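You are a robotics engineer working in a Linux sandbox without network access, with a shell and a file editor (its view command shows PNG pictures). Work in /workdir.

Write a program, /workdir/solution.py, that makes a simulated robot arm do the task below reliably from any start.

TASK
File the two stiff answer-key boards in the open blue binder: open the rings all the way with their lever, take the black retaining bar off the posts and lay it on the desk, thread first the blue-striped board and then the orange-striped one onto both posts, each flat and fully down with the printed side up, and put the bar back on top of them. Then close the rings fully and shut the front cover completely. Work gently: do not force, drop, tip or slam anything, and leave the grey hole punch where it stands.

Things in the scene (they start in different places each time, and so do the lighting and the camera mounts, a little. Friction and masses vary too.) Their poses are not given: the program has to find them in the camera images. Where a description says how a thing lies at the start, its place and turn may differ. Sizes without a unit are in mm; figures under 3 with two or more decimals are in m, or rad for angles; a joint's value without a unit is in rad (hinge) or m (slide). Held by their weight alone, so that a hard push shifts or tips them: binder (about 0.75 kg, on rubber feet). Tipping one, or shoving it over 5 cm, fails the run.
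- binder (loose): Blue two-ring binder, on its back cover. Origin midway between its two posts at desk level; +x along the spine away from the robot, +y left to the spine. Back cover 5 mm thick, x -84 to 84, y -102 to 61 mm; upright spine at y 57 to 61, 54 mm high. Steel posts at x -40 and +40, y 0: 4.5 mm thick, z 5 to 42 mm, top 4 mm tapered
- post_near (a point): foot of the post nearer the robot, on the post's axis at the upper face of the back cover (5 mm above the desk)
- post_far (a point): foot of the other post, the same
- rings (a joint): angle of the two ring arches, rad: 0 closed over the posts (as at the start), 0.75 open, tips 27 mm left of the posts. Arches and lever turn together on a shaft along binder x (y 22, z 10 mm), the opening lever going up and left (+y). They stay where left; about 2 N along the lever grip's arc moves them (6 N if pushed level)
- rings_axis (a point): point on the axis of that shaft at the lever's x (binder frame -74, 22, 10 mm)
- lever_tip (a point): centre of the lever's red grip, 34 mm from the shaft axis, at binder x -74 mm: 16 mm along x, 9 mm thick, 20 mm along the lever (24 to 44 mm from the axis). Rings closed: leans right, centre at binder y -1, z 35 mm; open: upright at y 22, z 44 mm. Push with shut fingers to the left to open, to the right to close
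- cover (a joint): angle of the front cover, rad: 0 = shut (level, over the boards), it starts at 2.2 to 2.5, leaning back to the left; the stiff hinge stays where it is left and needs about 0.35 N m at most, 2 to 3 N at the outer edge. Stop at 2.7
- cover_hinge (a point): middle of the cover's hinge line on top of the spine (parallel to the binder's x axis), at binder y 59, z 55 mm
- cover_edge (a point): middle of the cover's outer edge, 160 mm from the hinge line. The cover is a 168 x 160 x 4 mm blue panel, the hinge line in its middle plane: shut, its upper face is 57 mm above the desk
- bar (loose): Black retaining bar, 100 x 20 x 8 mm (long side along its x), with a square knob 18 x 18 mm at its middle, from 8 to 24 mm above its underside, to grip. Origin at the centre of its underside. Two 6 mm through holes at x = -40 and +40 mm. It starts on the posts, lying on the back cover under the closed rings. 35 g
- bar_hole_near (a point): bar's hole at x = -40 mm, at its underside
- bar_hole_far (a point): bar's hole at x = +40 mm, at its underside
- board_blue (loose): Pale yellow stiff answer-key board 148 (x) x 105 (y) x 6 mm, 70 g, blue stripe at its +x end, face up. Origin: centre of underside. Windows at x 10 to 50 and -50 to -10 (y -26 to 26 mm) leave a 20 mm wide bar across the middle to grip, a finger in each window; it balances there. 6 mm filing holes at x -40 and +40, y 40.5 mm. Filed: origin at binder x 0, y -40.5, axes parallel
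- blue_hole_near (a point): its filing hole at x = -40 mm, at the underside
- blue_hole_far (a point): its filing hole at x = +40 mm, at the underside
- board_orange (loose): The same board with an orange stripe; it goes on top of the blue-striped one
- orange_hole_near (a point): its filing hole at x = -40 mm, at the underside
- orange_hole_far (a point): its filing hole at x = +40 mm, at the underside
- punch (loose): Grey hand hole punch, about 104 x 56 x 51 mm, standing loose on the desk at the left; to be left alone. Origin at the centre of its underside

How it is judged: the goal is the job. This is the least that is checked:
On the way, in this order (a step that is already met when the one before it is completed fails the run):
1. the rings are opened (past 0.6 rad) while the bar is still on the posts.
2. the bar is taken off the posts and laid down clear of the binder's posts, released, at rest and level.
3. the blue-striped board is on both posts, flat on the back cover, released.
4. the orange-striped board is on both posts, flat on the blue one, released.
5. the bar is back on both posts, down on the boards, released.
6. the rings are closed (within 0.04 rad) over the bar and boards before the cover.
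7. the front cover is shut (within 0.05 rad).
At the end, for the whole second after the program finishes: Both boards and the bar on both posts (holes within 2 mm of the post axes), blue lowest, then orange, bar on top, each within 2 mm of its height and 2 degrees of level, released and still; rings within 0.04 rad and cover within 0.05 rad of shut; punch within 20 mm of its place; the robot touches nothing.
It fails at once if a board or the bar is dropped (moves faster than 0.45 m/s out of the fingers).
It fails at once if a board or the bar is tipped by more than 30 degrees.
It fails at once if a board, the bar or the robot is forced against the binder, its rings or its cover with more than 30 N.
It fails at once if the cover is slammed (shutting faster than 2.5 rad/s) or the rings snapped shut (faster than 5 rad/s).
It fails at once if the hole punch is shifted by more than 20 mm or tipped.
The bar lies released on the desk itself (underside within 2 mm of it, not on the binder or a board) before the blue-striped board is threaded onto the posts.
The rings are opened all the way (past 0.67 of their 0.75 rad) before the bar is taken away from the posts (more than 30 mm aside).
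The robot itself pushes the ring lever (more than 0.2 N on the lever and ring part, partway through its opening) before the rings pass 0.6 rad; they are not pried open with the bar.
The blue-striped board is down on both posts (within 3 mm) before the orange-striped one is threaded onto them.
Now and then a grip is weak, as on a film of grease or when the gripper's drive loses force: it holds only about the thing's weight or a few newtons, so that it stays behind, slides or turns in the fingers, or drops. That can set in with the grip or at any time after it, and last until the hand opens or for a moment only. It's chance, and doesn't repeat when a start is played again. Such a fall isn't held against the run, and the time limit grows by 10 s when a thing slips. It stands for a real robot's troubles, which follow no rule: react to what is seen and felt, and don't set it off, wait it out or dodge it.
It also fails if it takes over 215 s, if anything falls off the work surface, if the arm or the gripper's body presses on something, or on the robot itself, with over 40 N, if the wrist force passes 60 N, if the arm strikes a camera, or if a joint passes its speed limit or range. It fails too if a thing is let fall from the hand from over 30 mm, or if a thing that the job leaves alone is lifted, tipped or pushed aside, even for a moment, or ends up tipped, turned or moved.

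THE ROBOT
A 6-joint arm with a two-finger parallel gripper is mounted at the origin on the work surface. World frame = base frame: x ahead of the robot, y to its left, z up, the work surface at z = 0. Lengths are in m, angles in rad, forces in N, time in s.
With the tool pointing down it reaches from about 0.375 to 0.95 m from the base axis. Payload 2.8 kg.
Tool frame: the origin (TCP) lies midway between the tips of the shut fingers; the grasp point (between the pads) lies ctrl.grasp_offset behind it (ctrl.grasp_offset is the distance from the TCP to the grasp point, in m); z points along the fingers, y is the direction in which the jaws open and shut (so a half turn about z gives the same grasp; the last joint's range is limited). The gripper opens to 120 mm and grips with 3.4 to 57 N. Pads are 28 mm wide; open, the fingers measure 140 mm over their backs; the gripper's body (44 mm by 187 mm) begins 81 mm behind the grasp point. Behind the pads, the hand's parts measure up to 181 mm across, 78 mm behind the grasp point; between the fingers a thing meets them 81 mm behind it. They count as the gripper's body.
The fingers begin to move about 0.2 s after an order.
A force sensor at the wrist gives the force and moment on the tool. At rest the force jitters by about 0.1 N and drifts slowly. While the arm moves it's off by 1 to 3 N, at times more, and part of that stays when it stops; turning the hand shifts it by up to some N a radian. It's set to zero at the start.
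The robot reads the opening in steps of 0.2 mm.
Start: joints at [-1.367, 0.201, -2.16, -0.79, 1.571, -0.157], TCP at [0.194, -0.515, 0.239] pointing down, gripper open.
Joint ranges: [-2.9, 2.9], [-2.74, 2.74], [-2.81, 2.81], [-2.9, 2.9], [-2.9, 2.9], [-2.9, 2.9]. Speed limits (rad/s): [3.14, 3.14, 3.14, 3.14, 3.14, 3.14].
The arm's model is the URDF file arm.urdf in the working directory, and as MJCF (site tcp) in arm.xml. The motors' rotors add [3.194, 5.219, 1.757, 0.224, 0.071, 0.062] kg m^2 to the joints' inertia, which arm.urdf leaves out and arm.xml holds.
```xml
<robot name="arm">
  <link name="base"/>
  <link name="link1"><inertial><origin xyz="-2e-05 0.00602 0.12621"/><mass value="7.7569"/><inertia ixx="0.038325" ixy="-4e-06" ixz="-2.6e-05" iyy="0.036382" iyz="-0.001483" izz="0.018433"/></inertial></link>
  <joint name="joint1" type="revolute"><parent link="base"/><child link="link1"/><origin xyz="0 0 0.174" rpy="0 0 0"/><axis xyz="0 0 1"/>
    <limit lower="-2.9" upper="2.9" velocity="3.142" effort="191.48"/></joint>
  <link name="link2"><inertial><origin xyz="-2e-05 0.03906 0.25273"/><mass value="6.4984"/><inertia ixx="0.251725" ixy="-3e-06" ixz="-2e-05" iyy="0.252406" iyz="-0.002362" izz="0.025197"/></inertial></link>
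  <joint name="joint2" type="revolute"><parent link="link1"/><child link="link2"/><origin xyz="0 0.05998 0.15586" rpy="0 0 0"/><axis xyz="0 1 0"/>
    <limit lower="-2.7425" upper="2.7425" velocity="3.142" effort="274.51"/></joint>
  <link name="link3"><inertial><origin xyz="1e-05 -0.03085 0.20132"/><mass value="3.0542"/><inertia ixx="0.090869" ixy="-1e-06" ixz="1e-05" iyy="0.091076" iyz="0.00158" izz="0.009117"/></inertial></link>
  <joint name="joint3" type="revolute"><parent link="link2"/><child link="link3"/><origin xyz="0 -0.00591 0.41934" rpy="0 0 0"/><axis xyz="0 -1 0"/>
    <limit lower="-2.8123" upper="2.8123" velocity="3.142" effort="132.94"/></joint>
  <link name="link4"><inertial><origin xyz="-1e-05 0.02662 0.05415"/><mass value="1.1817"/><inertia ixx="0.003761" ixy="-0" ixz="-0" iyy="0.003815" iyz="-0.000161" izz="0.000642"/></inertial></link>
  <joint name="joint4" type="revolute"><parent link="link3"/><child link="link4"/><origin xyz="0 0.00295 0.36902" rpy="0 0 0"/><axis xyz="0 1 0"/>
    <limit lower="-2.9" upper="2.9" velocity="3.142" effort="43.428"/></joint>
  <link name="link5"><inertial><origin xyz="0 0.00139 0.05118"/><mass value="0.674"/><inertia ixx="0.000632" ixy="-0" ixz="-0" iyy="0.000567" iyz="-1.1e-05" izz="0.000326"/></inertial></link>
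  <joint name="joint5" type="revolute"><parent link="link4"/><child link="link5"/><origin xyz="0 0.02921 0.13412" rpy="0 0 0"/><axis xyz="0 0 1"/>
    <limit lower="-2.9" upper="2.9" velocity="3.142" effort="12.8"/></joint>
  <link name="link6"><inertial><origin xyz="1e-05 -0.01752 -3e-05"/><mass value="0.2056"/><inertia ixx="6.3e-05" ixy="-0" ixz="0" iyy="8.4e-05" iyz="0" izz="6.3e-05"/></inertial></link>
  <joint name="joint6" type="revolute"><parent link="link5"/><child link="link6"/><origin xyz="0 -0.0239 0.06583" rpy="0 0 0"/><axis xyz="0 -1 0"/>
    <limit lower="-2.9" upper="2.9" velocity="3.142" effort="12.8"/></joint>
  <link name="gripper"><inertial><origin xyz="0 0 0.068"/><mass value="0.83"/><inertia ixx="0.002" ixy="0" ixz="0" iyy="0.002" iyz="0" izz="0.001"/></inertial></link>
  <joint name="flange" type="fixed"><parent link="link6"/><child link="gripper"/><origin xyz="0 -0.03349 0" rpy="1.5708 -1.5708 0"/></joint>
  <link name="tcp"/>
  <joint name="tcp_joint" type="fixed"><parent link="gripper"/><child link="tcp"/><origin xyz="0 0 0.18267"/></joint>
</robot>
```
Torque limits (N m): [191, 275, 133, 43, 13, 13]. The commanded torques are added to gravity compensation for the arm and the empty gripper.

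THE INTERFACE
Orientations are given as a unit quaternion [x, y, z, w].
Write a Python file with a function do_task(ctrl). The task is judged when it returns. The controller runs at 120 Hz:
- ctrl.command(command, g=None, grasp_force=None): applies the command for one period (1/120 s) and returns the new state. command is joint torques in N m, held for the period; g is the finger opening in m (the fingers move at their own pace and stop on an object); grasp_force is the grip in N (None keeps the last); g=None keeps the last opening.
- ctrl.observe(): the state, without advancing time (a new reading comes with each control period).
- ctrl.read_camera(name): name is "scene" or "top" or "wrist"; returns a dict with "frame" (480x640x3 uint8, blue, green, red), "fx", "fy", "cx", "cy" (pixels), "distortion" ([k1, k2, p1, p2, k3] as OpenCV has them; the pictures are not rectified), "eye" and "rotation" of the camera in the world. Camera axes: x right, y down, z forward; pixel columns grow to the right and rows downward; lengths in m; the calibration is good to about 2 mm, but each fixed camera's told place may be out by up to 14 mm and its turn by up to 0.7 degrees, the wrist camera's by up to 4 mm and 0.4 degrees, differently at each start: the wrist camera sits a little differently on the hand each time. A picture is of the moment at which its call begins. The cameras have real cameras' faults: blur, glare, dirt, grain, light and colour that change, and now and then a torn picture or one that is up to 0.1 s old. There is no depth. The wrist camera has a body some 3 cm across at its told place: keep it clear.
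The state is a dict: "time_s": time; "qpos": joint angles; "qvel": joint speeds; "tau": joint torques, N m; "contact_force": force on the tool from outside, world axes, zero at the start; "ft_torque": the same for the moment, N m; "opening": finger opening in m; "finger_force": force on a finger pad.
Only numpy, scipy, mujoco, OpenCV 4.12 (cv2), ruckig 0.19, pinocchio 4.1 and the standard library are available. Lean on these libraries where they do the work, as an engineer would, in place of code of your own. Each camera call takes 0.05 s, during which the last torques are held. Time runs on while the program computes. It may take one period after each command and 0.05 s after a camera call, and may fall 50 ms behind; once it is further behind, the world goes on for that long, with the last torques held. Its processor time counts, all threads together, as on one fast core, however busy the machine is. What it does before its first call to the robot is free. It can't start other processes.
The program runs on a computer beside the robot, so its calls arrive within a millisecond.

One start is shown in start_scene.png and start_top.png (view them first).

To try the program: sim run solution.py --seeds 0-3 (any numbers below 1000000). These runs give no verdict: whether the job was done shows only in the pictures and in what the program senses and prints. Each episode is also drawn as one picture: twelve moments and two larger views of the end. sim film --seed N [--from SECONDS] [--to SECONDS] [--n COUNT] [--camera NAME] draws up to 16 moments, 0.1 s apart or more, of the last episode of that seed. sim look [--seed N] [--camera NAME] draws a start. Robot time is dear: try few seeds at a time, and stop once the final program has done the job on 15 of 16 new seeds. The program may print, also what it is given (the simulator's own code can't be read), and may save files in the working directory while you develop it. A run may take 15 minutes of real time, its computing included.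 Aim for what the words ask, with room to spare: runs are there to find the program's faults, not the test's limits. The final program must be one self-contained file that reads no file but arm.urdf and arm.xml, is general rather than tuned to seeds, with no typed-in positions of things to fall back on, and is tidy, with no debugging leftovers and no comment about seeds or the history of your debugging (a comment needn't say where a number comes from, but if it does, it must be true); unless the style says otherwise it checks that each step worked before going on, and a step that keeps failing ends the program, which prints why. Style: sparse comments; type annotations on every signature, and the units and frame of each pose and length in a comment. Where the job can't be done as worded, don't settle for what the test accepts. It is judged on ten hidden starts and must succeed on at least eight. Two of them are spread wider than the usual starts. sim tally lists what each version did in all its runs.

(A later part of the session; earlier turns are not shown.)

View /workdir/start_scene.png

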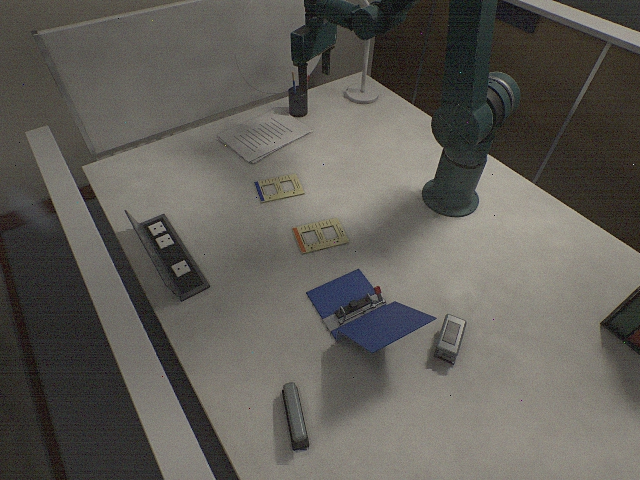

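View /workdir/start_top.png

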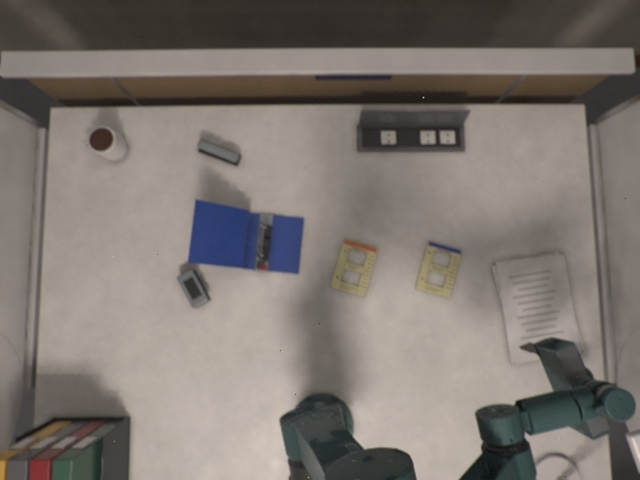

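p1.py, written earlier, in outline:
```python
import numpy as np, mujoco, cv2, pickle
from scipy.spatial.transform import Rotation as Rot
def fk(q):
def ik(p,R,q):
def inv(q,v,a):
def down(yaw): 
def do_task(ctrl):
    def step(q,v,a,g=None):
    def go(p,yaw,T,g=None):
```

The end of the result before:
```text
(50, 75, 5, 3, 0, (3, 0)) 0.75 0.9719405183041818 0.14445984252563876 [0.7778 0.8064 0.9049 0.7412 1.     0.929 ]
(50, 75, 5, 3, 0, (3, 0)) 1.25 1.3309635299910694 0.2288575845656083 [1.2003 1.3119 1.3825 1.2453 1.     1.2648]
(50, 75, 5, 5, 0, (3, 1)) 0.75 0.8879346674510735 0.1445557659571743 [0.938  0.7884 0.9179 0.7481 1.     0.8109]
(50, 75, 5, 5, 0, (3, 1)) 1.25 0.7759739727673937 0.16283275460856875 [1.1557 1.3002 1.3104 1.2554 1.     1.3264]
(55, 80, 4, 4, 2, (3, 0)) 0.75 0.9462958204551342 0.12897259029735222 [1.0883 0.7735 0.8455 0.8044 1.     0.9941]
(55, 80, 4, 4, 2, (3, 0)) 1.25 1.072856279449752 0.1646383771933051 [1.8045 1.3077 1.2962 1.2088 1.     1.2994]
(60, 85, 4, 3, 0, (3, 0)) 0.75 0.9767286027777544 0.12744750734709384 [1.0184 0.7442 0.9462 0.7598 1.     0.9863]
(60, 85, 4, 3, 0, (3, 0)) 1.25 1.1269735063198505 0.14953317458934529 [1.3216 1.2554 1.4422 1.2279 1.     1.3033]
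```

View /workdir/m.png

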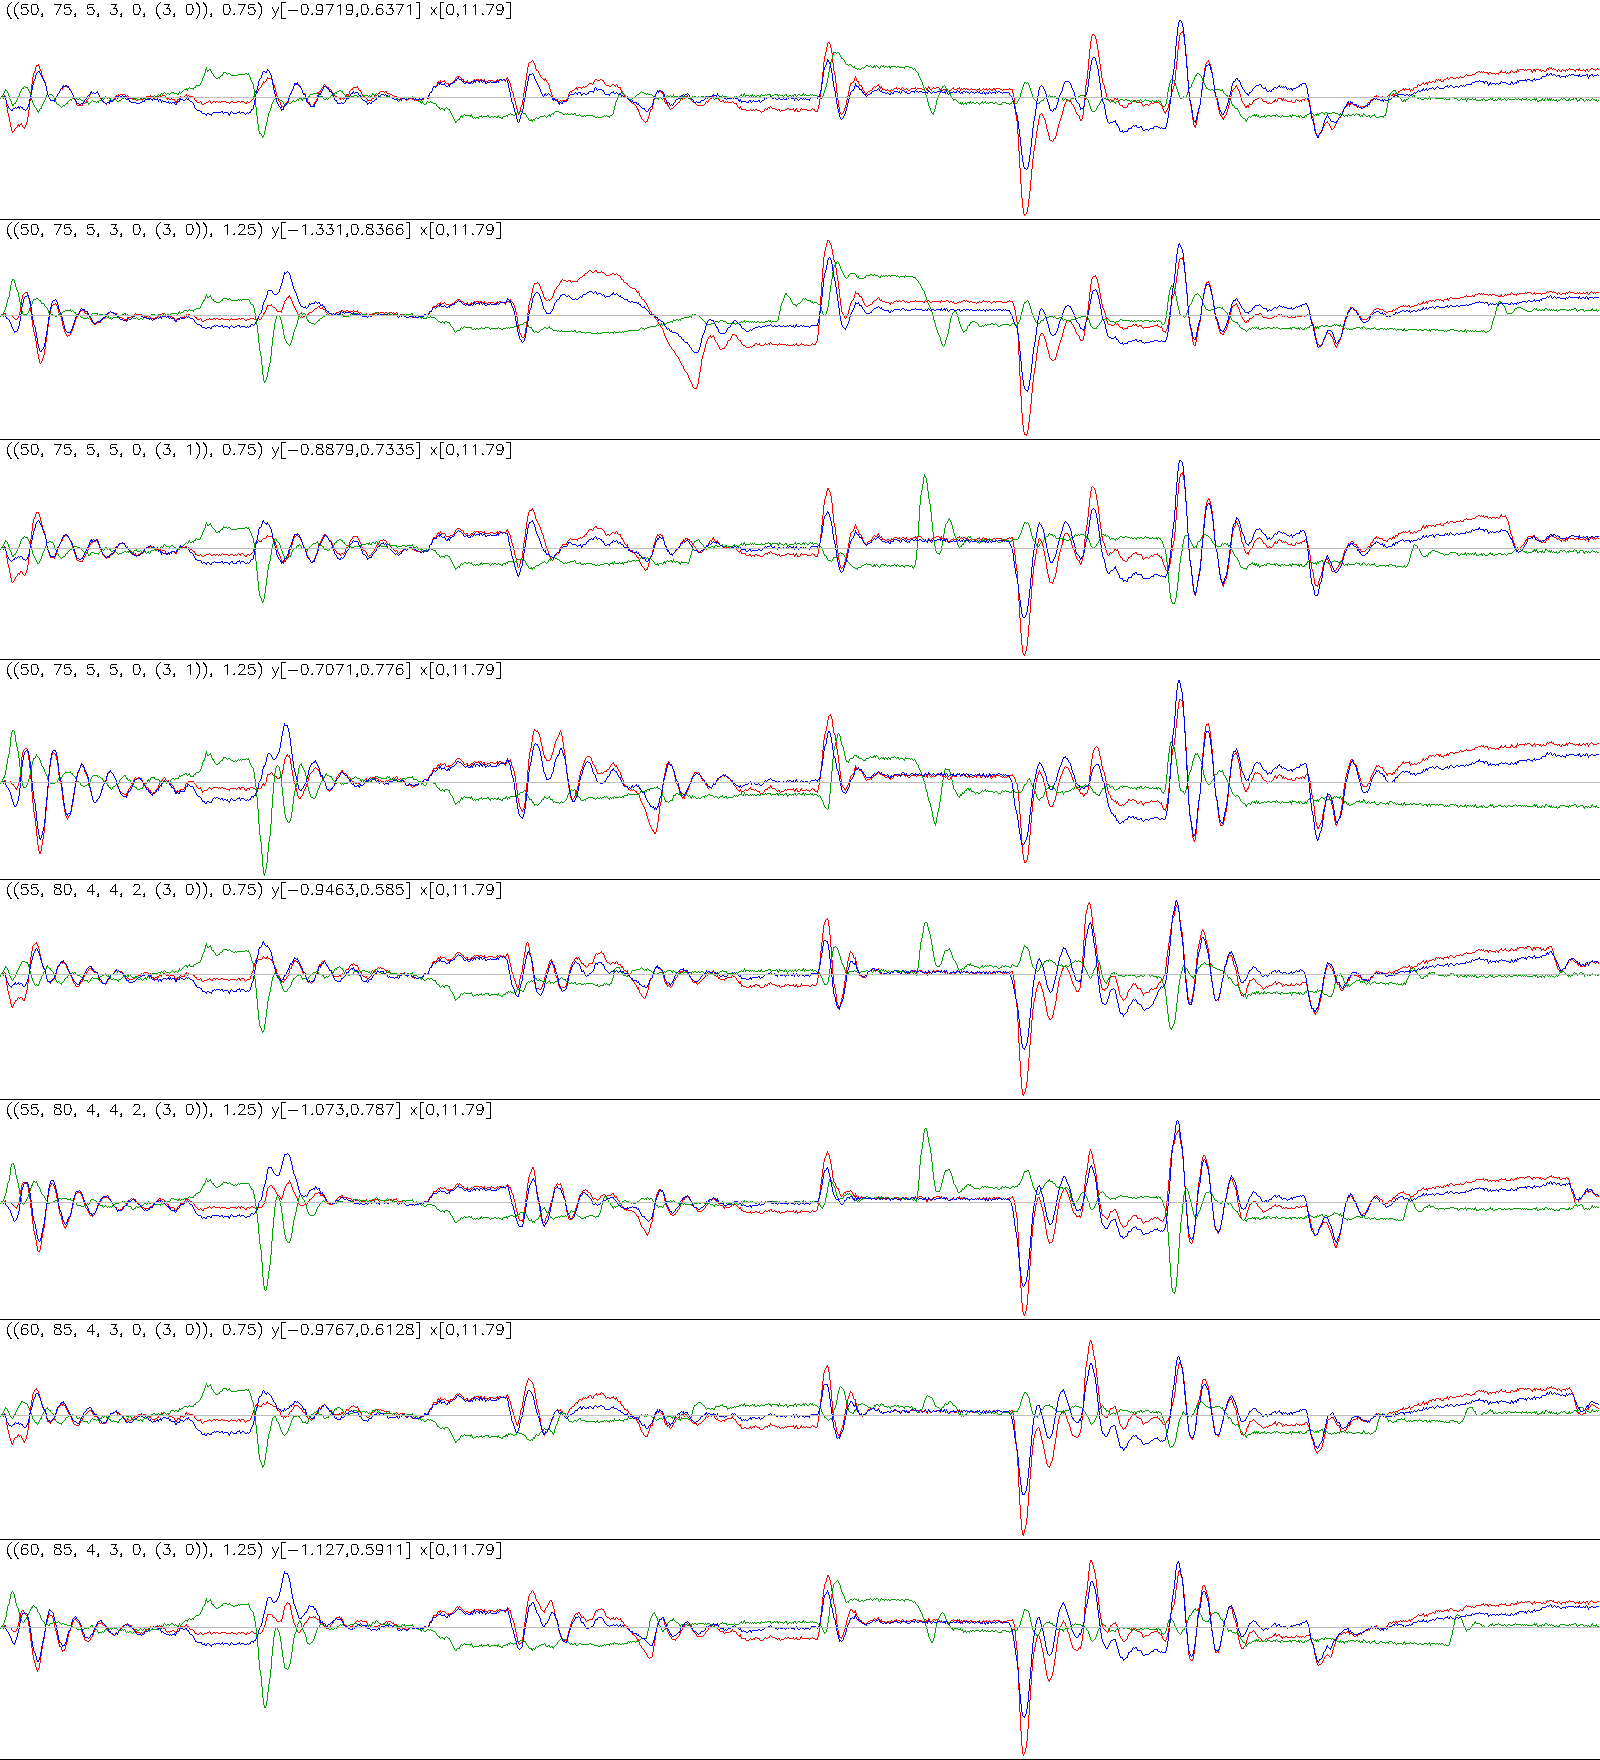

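```bash
cd /workdir; mkdir -p src; cat > src/a_head.py <<'E'
"""File two answer-key boards in a lever ring binder.

Lengths are in m, angles in rad, forces in N and times in s. A pose is a 4x4 matrix that maps the
thing's own frame into the world (base) frame, unless a comment names another frame.
"""
from collections.abc import Callable, Iterator, Sequence
from dataclasses import dataclass
from itertools import product
from typing import Any

import cv2
import mujoco
import numpy as np
from scipy.optimize import least_squares
from scipy.spatial.transform import Rotation

Array = np.ndarray


class Failure(Exception):
    """A step cannot be completed."""


# ---------------------------------------------------------------- geometry

def shift(x: float = 0.0, y: float = 0.0, z: float = 0.0) -> Array:
    """Pure translation (m, in the frame that it is applied to)."""
    pose = np.eye(4)
    pose[:3, 3] = x, y, z
    return pose


def turn(x: float = 0.0, y: float = 0.0, z: float = 0.0) -> Array:
    """Pure rotation by a rotation vector (rad, in the frame that it is applied to)."""
    pose = np.eye(4)
    pose[:3, :3] = cv2.Rodrigues(np.array([x, y, z], float))[0]
    return pose


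def nudge(pose: Array, step: Array) -> Array:
    """Move a pose by step = (m, m, m, rad, rad, rad) in its own frame."""
    return pose @ shift(*step[:3]) @ turn(*step[3:])


def between(start: Array, end: Array) -> Array:
    """The step (m, rad, frame of start) that nudges one pose onto the other."""
    relative = np.linalg.inv(start) @ end
    return np.r_[relative[:3, 3], Rotation.from_matrix(relative[:3, :3]).as_rotvec()]


def transform(pose: Array, points: Array) -> Array:
    """Points (m) from the pose's own frame into its parent frame."""
    return points @ pose[:3, :3].T + pose[:3, 3]


def yaw_of(pose: Array) -> float:
    return float(np.arctan2(pose[1, 0], pose[0, 0]))


def tilt_of(pose: Array) -> float:
    return float(np.arccos(np.clip(pose[2, 2], -1.0, 1.0)))


def levelled(pose: Array, z: float) -> Array:
    """The same place and heading, level, at height z (m, world)."""
    return shift(pose[0, 3], pose[1, 3], z) @ turn(z=yaw_of(pose))


def box_corners(low: Sequence[float], high: Sequence[float]) -> Array:
    """Corners of an axis-aligned box (m, frame of its bounds)."""
    return np.array(list(product(*zip(low, high))))


E
cat > src/b_vision.py <<'E'
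# ---------------------------------------------------------------- vision

@dataclass
class Outline:
    """Samples along a thing's upper edges (m, the thing's frame)."""
    colour: str       # picture channel that is higher on the thing than beside it
    points: Array
    normals: Array    # level, outward
    walls: Array      # height of the wall below each sample

    def silhouette(self, eye: Array) -> Array:
        """The samples, lowered to the wall's foot where it faces the eye (m, the thing's frame)."""
        facing = np.sum((eye - self.points) * self.normals, axis=1) > 0
        return self.points - np.outer(facing * self.walls, [0, 0, 1])


def outline(colour: str, edges: Sequence[Sequence[float]], pitch: float) -> Outline:
    """Edges are (x0, y0, x1, y1, z, wall height) in mm, the thing on their left; pitch in mm."""
    rows = []
    for x0, y0, x1, y1, z, wall in edges:
        length = np.hypot(x1 - x0, y1 - y0)
        dx, dy = (x1 - x0) / length, (y1 - y0) / length
        for s in np.linspace(2, length - 2, int(length / pitch)):
            rows.append([x0 + s * dx, y0 + s * dy, z, dy, -dx, 0, wall])
    table = np.array(rows)
    return Outline(colour, table[:, :3] / 1000, table[:, 3:6], table[:, 6] / 1000)


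def rectangle(x0: float, y0: float, x1: float, y1: float, z: float, wall: float) -> list[tuple]:
    """Edges for outline() (mm, the thing's frame)."""
    corners = [(x0, y0), (x1, y0), (x1, y1), (x0, y1)]
    return [(*corners[i - 1], *corners[i], z, wall) for i in range(4)]


def window(x0: float, y0: float, x1: float, y1: float, z: float, wall: float) -> list[tuple]:
    """Edges of a cut-out (mm, the thing's frame)."""
    return rectangle(x1, y0, x0, y1, z, wall)


BOARD = outline("yellow", rectangle(-74, -52.5, 74, 52.5, 6, 6)
                + window(10, -26, 50, 26, 6, 6) + window(-50, -26, -10, 26, 6, 6), 3)
BAR = outline("dark", rectangle(-50, -10, 50, 10, 8, 8), 1.5)
# A steel plate hides the blue of the back cover from y = -12 to 32 mm.
BINDER_RIM = [(-84, -12, -84, -102, 5, 5), (-84, -102, 84, -102, 5, 5), (84, -102, 84, -12, 5, 5),
              (-84, 56, -84, 32, 5, 5), (84, 32, 84, 56, 5, 5)]
BINDER = outline("blue", BINDER_RIM + [(84, -12, -84, -12, 5, 0), (-84, 32, 84, 32, 5, 0)], 3)
SHUT_COVER = outline("blue", rectangle(-84, -101, 84, 61, 57, 4), 3)

EDGE_STEP = {"yellow": 0.018, "blue": 0.04, "dark": 0.06}   # least log contrast per pixel
FINGER_HALF_WIDTH = 0.014   # m, along tool x

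# Standard deviations of a fit's prior: (m, m, m, rad, rad, rad) in the thing's frame.
LYING = np.array([0.02, 0.02, 0.002, 0.001, 0.001, 0.2])
FREE = np.array([0.02, 0.02, 0.02, 0.3, 0.3, 0.3])


class View:
    """One picture, as log colour ratios, with the camera's pose."""

    def __init__(self, shot: dict[str, Any]) -> None:
        self.matrix = np.array([[shot["fx"], 0, shot["cx"]], [0, shot["fy"], shot["cy"]], [0, 0, 1]])
        self.pose = shift(*shot["eye"])
        self.pose[:3, :3] = Rotation.from_quat(shot["rotation"]).as_matrix()
        self.hand = np.eye(4)
        frame = cv2.GaussianBlur(cv2.medianBlur(shot["frame"], 3).astype(np.float32), (0, 0), 0.8)
        maps = cv2.initUndistortRectifyMap(self.matrix, np.asarray(shot["distortion"], float), None,
                                           self.matrix, frame.shape[1::-1], cv2.CV_32FC1)
        frame = cv2.remap(frame, *maps, cv2.INTER_LINEAR, borderMode=cv2.BORDER_REPLICATE)
        blue, green, red = cv2.split(np.log(frame + 12))
        yellow = (red + green) / 2 - blue
        self.channels = {"yellow": yellow, "blue": -yellow, "red": red - green, "dark": -green}
        self.clear = np.zeros(frame.shape[:2], np.float32)
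        self.clear[6:-6, 6:-6] = 1

    def project(self, points: Array) -> Array:
        """Pixels of points (m, world)."""
        local = (points - self.pose[:3, 3]) @ self.pose[:3, :3]
        return (local / np.maximum(local[..., 2:], 1e-3)) @ self.matrix[:2].T

    def sample(self, image: Array, pixels: Array) -> Array:
        grid = np.clip(pixels, -1e4, 1e4).astype(np.float32).reshape(len(pixels), -1, 2)
        return cv2.remap(image, grid, None, cv2.INTER_LINEAR).reshape(pixels.shape[:-1])

    def hide(self, points: Array) -> None:
        """Mask the hull of points (m, world)."""
        cv2.fillConvexPoly(self.clear, cv2.convexHull(self.project(points).astype(np.int32)), 0)

    def hide_gripper(self, opening: float) -> None:
        """Mask the fingers, opened by opening (m), and the hand."""
        for side in (-1, 1):   # boxes in m, tool frame
            inner, outer = side * (opening / 2 - 0.002), side * (opening / 2 + 0.013)
            self.hide(transform(self.hand, box_corners((-0.016, inner, -0.085), (0.016, outer, 0.001))))
        self.hide(transform(self.hand, box_corners((-0.02, -0.09, -0.10), (0.019, 0.09, -0.074))))

    def overhead(self, image: Array, low: Array, high: Array, z: float, pitch: float) -> Array:
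        """The image on a level grid from low to high at height z (all m, world); columns run along x."""
        x, y = np.meshgrid(np.arange(low[0], high[0], pitch), np.arange(low[1], high[1], pitch))
        return self.sample(image, self.project(np.dstack([x, y, np.full_like(x, z)])))


@dataclass
class Fit:
    pose: Array
    support: float   # share of the unmasked outline that lies on an edge of the picture
    points: Array    # supported samples (m, the thing's frame)
    pixels: Array    # where they were found
    normals: Array   # unit, in the picture


def search(view: View, shape: Outline, centre: Array, reach: Sequence[float], yaws: Array,
           z: float = 0.0, pitch: float = 0.002, count: int = 1) -> list[Array]:
    """Best level poses at height z within reach of centre (all m, world), by matching oriented edges."""
    half = int(np.linalg.norm(shape.points[:, :2], axis=1).max() / pitch) + 2
    low, high = centre[:2] - reach - half * pitch, centre[:2] + reach + half * pitch
    height = z + shape.points[0, 2]
    plan = cv2.GaussianBlur(view.overhead(view.channels[shape.colour], low, high, height, pitch), (0, 0), 1.0)
    clear = cv2.erode(view.overhead(view.clear, low, high, height, pitch), np.ones((5, 5)))
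    slope = -np.dstack(np.gradient(plan)[::-1])
    slope *= (clear / (np.linalg.norm(slope, axis=2) + 1.5 * EDGE_STEP[shape.colour]))[..., None]
    rows, columns = plan.shape[0] - 2 * half, plan.shape[1] - 2 * half
    scores = np.zeros((len(yaws), rows, columns), np.float32)
    for score, yaw in zip(scores, yaws):
        cells = np.rint(transform(turn(z=yaw), shape.points)[:, :2] / pitch).astype(int) + half
        kernel = np.zeros((2 * half + 1, 2 * half + 1, 2), np.float32)
        np.add.at(kernel, (cells[:, 1], cells[:, 0]), transform(turn(z=yaw), shape.normals)[:, :2])
        score[:] = cv2.matchTemplate(slope, kernel, cv2.TM_CCORR)
    poses = []
    for _ in range(count):
        k, row, column = np.unravel_index(scores.argmax(), scores.shape)
        poses.append(shift(*(low + (np.array([column, row]) + half) * pitch), z) @ turn(z=yaws[k]))
        near = int(0.03 / pitch)
        scores[:, max(row - near, 0):row + near, max(column - near, 0):column + near] = -np.inf
    return poses


def find_edges(view: View, shape: Outline, pose: Array, reach: int) -> tuple[Array, Array, Array, int]:
    """Samples (m, own frame) with an edge within reach pixels, the edges, their normals, the number tried."""
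    points = shape.silhouette(transform(np.linalg.inv(pose), view.pose[:3, 3]))
    pixels = view.project(transform(pose, points))
    along = view.project(transform(pose, points + 1e-3 * np.cross([0, 0, 1], shape.normals))) - pixels
    normals = np.c_[-along[:, 1], along[:, 0]] / (np.linalg.norm(along, axis=1, keepdims=True) + 1e-9)
    offsets = np.arange(-reach - 1.5, reach + 1.6, 0.5)
    rays = pixels[:, None] + offsets[:, None] * normals[:, None]
    tangents = normals[:, None, ::-1] * [1, -1]
    profile = np.mean([view.sample(view.channels[shape.colour], rays + s * tangents) for s in (-2, 0, 2)], 0)
    drop = (profile[:, :-4] - profile[:, 4:]) / 2
    offsets = offsets[2:-2]
    least = EDGE_STEP[shape.colour]
    peak = (drop[:, 1:-1] >= drop[:, :-2]) & (drop[:, 1:-1] > drop[:, 2:]) & (drop[:, 1:-1] > least)
    merit = peak * np.minimum(drop[:, 1:-1], 5 * least) * (1 - 0.5 * np.abs(offsets[1:-1]) / reach)
    best = merit.argmax(axis=1) + 1
    before, at, after = (drop[np.arange(len(drop)), best + k] for k in (-1, 0, 1))
    found = offsets[best] + 0.25 * (after - before) / np.maximum(2 * at - before - after, 1e-9)
    tried = view.sample(view.clear, rays).min(axis=1) > 0.5
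    keep = tried & peak.any(axis=1)
    return points[keep], (pixels + found[:, None] * normals)[keep], normals[keep], int(tried.sum())


def misfit(view: View, pose: Array, points: Array, pixels: Array, normals: Array) -> Array:
    return np.sum((view.project(transform(pose, points)) - pixels) * normals, axis=1)


def refine(view: View, shape: Outline, guess: Array, spread: Array,
           reaches: Sequence[int] = (10, 5, 3, 3)) -> Fit:
    """Fit the outline to the picture's edges, starting from the pose guess."""
    step = np.zeros(6)   # in units of spread
    for reach in reaches:
        *edges, tried = find_edges(view, shape, nudge(guess, step * spread), reach)
        for _ in range(4):
            error = misfit(view, nudge(guess, step * spread), *edges)
            slope = np.column_stack([misfit(view, nudge(guess, (step + 1e-4 * axis) * spread), *edges) - error
                                     for axis in np.eye(6)]) / 1e-4
            weighted = slope.T / (1 + (4 * error / reach) ** 2)
            step -= np.linalg.solve(weighted @ slope + 4 * np.eye(6), weighted @ error + 4 * step)
    pose = nudge(guess, step * spread)
    good = np.abs(misfit(view, pose, *edges)) < 1.5
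    return Fit(pose, good.sum() / max(tried, 0.35 * len(shape.points)), *(part[good] for part in edges))


def stripe_strength(view: View, board: Array, colour: str) -> float:
    """How much more of a channel the board (pose) shows at its +x end than at its -x end."""
    stripe = np.array([[0.066, y, 0.006] for y in np.linspace(-0.04, 0.04, 17)])   # m, board frame
    ends = [view.sample(view.channels[colour], view.project(transform(board, stripe * [side, 1, 1])))
            for side in (1, -1)]
    return float(np.median(ends[0]) - np.median(ends[1]))


def calibrate(mount: Array, sightings: Sequence[tuple[View, Fit, str]]) -> Array:
    """The camera's pose in the tool frame that best explains several views of things lying on the desk."""
    lying = {name: levelled(fit.pose, 0.0) for _, fit, name in sightings}
    spread = np.array([0.003] * 3 + [0.005] * 3)   # m, rad: of the told mount

    def errors(x: Array) -> Array:
        poses = {name: nudge(pose, step * LYING)
                 for (name, pose), step in zip(lying.items(), x[6:].reshape(-1, 6))}
        parts = [3 * x]
        for view, fit, name in sightings:
            view.pose = view.hand @ nudge(mount, x[:6] * spread)
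            parts.append(misfit(view, poses[name], fit.points, fit.pixels, fit.normals))
        return np.concatenate(parts)

    return nudge(mount, least_squares(errors, np.zeros(6 + 6 * len(lying)), max_nfev=8).x[:6] * spread)


E
cat > dv.py <<'E'
import pickle,time,glob
exec(open('src/a_head.py').read()+open('src/b_vision.py').read())
from p1 import fk
np.set_printoptions(precision=2,suppress=True,linewidth=170)
def hand(q):
    p,R,_=fk(q); T=shift(*p); T[:3,:3]=R; return T
def und(c):
    K=np.array([[c["fx"], 0, c["cx"]], [0, c["fy"], c["cy"]], [0, 0, 1]]); return cv2.undistort(c['frame'],K,np.array(c['distortion']))
def draw(im,v,shape,f,s=1):
    for p in v.project(transform(f.pose,shape.silhouette(transform(np.linalg.inv(f.pose),v.pose[:3,3])))): cv2.circle(im,tuple(np.rint((p+.5)*s-.5).astype(int).tolist()),1,(0,0,255),-1)
    for p in f.pixels: cv2.circle(im,tuple(np.rint((p+.5)*s-.5).astype(int).tolist()),1,(0,255,0),-1)
def mont(I,n=3,fn='m.png'):
    I=list(I)+[I[0]*0]*(-len(I)%n); cv2.imwrite(fn,np.vstack([np.hstack(I[k:k+n]) for k in range(0,len(I),n)]))
def ps(T): return between(np.eye(4),T)*1e3
E
cat > v1.py <<'E'
from dv import *
l,p=pickle.load(open('d/p1.pkl','rb'))
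top=View(p[0]); t=time.time()
B=search(top,BINDER,np.array([.6,.05]),(.25,.5),np.arange(-.9,.91,.06),pitch=.003)[0]
bs=search(top,BOARD,np.array([.6,0]),(.25,.55),np.arange(-1.57,1.57,.08),pitch=.003,count=3); print(time.time()-t)
print(ps(B)); 
for b in bs: print(ps(b),stripe_strength(top,b,'blue'),stripe_strength(top,b,'red'))
bl,orr=sorted(bs[:2],key=lambda b:b[1,3])
S=[];I=[]
for i,n,o in [(3,'b',.12),(4,'b',.12),(5,'o',.04),(6,'o',.04),(7,'o',0),(8,'B',0),(9,'B',0),(10,'B',0),(12,'B',0),(13,'B',0)]:
    t=time.time();v=View(p[i]); v.hand=hand(p[i]['q']); v.hide_gripper(o); g,sh={'b':(bl,BOARD),'o':(orr,BOARD),'B':(B,BINDER)}[n]
    mount=np.linalg.inv(v.hand)@v.pose
    g=search(v,sh,g[:3,3],(.04,.04),yaw_of(g)+np.arange(-.12,.13,.03))[0]
    f=refine(v,sh,g,FREE); print(i,n,ps(f.pose),round(f.support,2),misfit(v,f.pose,f.points,f.pixels,f.normals).std().round(2),round(time.time()-t,3)); S.append((v,f,n))
    im=und(p[i]); im[v.clear<.5]//=2; draw(im,v,sh,f); I.append(im)
mont(I)
for sel in ([0,1],[0,1,2,3,4],[5,6,7,8,9],range(10)):
    M=calibrate(mount,[S[i] for i in sel]); print('mount',between(mount,M)*1e3)
    for v,f,n in S:
        v.pose=v.hand@M; sh=BINDER if n=='B' else BOARD
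        f2=refine(v,sh,levelled(f.pose,0),LYING); print('  ',n,ps(f2.pose),round(f2.support,2),ps(refine(v,sh,f2.pose,FREE).pose))
E
python3 v1.py
```

View /workdir/m.png

```text
0.5688669681549072
[ 599.  144.    0.    0.    0. -120.]
[ 524. -112.    0.    0.    0.  -50.] -0.22845366597175598 0.31384798884391785
[ 494. -289.    0.    0.    0. -210.] 0.061770856380462646 -0.008269712328910828
[ 587. -112.    0.    0.    0.   30.] 0.17270222306251526 -0.013946443796157837
3 b [ 496.66 -291.56    3.45   10.41   -6.55 -234.89] 1.0 0.23 0.041
4 b [ 498.69 -294.75    2.62    2.66   -4.38 -234.34] 1.0 0.35 0.046
5 o [ 517.65 -115.75    2.07    3.34   -4.26  -13.54] 0.96 0.33 0.038
6 o [ 517.91 -115.55    1.91    2.43   -2.05  -14.74] 0.98 0.4 0.039
7 o [ 516.54 -116.38    0.06  -21.31    4.19  -15.76] 0.87 0.56 0.04
8 B [ 588.9   137.29    0.1    20.69  -10.67 -109.21] 0.77 0.33 0.046
9 B [ 589.04  137.31   -0.04   14.43  -22.86 -109.18] 0.74 0.41 0.045
10 B [ 589.48  137.52    0.96   22.77    1.48 -111.39] 0.75 0.61 0.046
12 B [ 586.88  142.38   -5.05  -83.35   11.07 -113.53] 0.72 0.42 0.047
13 B [ 591.07  144.33   -2.5   -41.54  -18.88 -114.45] 0.73 0.29 0.048
mount [ 0.67 -2.42  1.12  2.15 -0.04 -0.13]
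   b [ 499.4  -292.16    1.09    0.02   -0.05 -234.04] 1.0 [ 499.48 -292.22    1.55   10.78   -8.75 -234.79]
   b [ 499.35 -292.14    0.72    0.03   -0.03 -234.15] 1.0 [ 499.33 -292.14    0.88    4.83   -4.07 -234.24]
   o [ 518.33 -113.17    0.07    0.04   -0.01  -14.19] 0.96 [ 518.32 -113.14    0.18    5.46   -4.15  -13.44]
   o [ 518.59 -113.1     0.06    0.02   -0.01  -14.97] 0.98 [ 518.58 -113.07    0.02    4.53   -1.88  -14.64]
   o [ 517.77 -113.09    0.42    0.01    0.    -15.82] 0.94 [ 517.77 -113.06    0.57    3.38   -1.79  -15.73]
   B [ 589.62  140.34   -2.53    0.17   -0.   -107.49] 0.84 [ 589.55  140.12   -1.75   22.82  -10.54 -109.1 ]
   B [ 589.95  139.89   -1.31    0.15   -0.04 -112.44] 0.6 [ 589.69  139.98   -1.85   16.55  -22.81 -109.12]
   B [ 589.95  140.06   -1.06    0.15   -0.   -112.23] 0.57 [ 590.14  140.11   -0.79   25.1     1.76 -111.35]
   B [ 589.53  141.32   -2.86    0.02    0.01 -110.97] 0.76 [ 589.76  141.73   -6.76  -83.07    9.06 -113.48]
   B [ 590.52  141.63   -0.9    -0.06   -0.06 -113.55] 0.57 [ 590.41  141.46   -4.34  -43.75  -19.02 -114.31]
mount [-1.05 -2.04  1.04  2.52  5.29  1.52]
   b [ 499.17 -292.43    0.97    0.01   -0.06 -234.53] 1.0 [ 499.27 -292.48    1.53    5.21   -9.79 -234.98]
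   b [ 499.12 -292.4     0.53    0.01   -0.09 -234.64] 1.0 [ 499.06 -292.39    0.81    5.83   -9.55 -234.46]
   o [ 518.08 -113.43    0.03    0.03   -0.05  -15.49] 0.96 [ 518.03 -113.39    0.19    5.89   -9.79  -13.63]
   o [ 518.03 -113.4    -0.01    0.01   -0.07  -16.33] 0.99 [ 517.96 -113.34    0.03    4.95   -7.44  -14.86]
   o [ 518.08 -113.33    0.37    0.     -0.02  -16.92] 0.95 [ 518.04 -113.27    0.57    3.72   -7.27  -15.95]
   B [ 589.98  140.11   -2.14    0.16   -0.01 -107.82] 0.83 [ 589.84  139.9    -1.44   23.55  -16.01 -109.29]
   B [ 590.03  139.6    -1.25    0.17   -0.05 -112.69] 0.6 [ 589.53  139.73   -1.56   17.19  -28.5  -109.28]
   B [ 589.73  139.79   -0.66    0.17   -0.   -112.17] 0.57 [ 589.82  139.85   -0.46   25.83   -3.76 -111.52]
   B [ 589.38  140.83   -2.73    0.02    0.02 -111.81] 0.76 [ 589.56  141.29   -6.77  -88.22    8.36 -113.75]
   B [ 590.09  141.78   -1.47   -0.05   -0.06 -113.39] 0.58 [ 590.    141.65   -4.6   -44.4   -13.49 -114.41]
mount [ 0.23 -3.13 -1.13  0.2   2.04 -0.44]
   b [ 499.88 -292.49    3.02    0.02   -0.01 -233.32] 1.0 [ 500.01 -292.55    3.67    8.64   -7.06 -233.94]
   b [ 499.43 -291.44    2.57    0.01   -0.05 -233.48] 1.0 [ 499.41 -291.43    2.82    3.09   -6.21 -233.41]
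   o [ 518.49 -112.47    2.09    0.01   -0.03  -13.67] 0.97 [ 518.45 -112.41    2.3     3.55   -6.17  -12.57]
   o [ 518.54 -112.31    1.81    0.02    0.01  -14.34] 0.88 [ 518.61 -112.22    2.14    2.63   -3.85  -13.79]
   o [ 518.08 -112.62    2.28   -0.01   -0.01  -15.57] 0.94 [ 518.1  -112.52    2.68    1.4    -3.74  -14.88]
   B [ 590.08  140.7    -0.72    0.14   -0.03 -107.21] 0.81 [ 589.87  140.7     0.42   20.98  -12.49 -108.25]
   B [ 591.16  140.34   -1.45    0.11   -0.02 -111.5 ] 0.65 [ 589.84  140.71    0.29   14.65  -24.89 -108.24]
   B [ 590.1   140.86    0.96    0.14   -0.02 -111.15] 0.57 [ 590.22  140.9     1.34   23.61   -0.01 -110.57]
   B [ 590.01  140.96   -1.3     0.      0.02 -110.86] 0.76 [ 590.23  141.42   -4.83  -85.16   10.79 -112.58]
   B [ 590.26  141.07    0.28   -0.08   -0.09 -112.62] 0.73 [ 590.05  141.01   -2.36  -41.41  -17.41 -113.42]
mount [-0.43 -2.47  0.32  2.08  3.    6.95]
   b [ 499.79 -292.2     1.57    0.01   -0.05 -240.29] 1.0 [ 499.89 -292.26    2.17    5.99   -9.3  -240.82]
   b [ 499.43 -291.66    1.15    0.01   -0.08 -240.45] 1.0 [ 499.38 -291.64    1.43    5.3    -8.82 -240.3 ]
   o [ 517.97 -112.8     0.65    0.03   -0.05  -21.16] 0.96 [ 517.93 -112.75    0.82    5.44   -8.98  -19.45]
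   o [ 517.97 -112.74    0.61    0.01   -0.06  -21.99] 0.99 [ 517.92 -112.68    0.66    4.53   -6.65  -20.69]
   o [ 517.88 -112.75    0.95   -0.     -0.02  -22.69] 0.95 [ 517.86 -112.68    1.21    3.39   -6.44  -21.78]
   B [ 589.94  140.34   -1.7     0.15   -0.02 -113.57] 0.83 [ 589.79  140.19   -0.86   22.98  -15.28 -115.11]
   B [ 590.76  139.75   -2.22    0.18   -0.04 -118.51] 0.65 [ 589.61  140.05   -0.99   16.51  -27.81 -115.12]
   B [ 590.01  140.16   -0.23    0.17   -0.01 -117.5 ] 0.57 [ 590.1   140.18    0.13   25.62   -2.91 -117.42]
   B [ 590.01  140.54   -2.27    0.01    0.02 -117.73] 0.76 [ 590.2   141.     -6.17  -87.61    9.1  -119.56]
   B [ 590.18  140.9    -0.9    -0.06   -0.07 -119.17] 0.62 [ 590.07  140.79   -3.93  -43.44  -14.61 -120.24]
```

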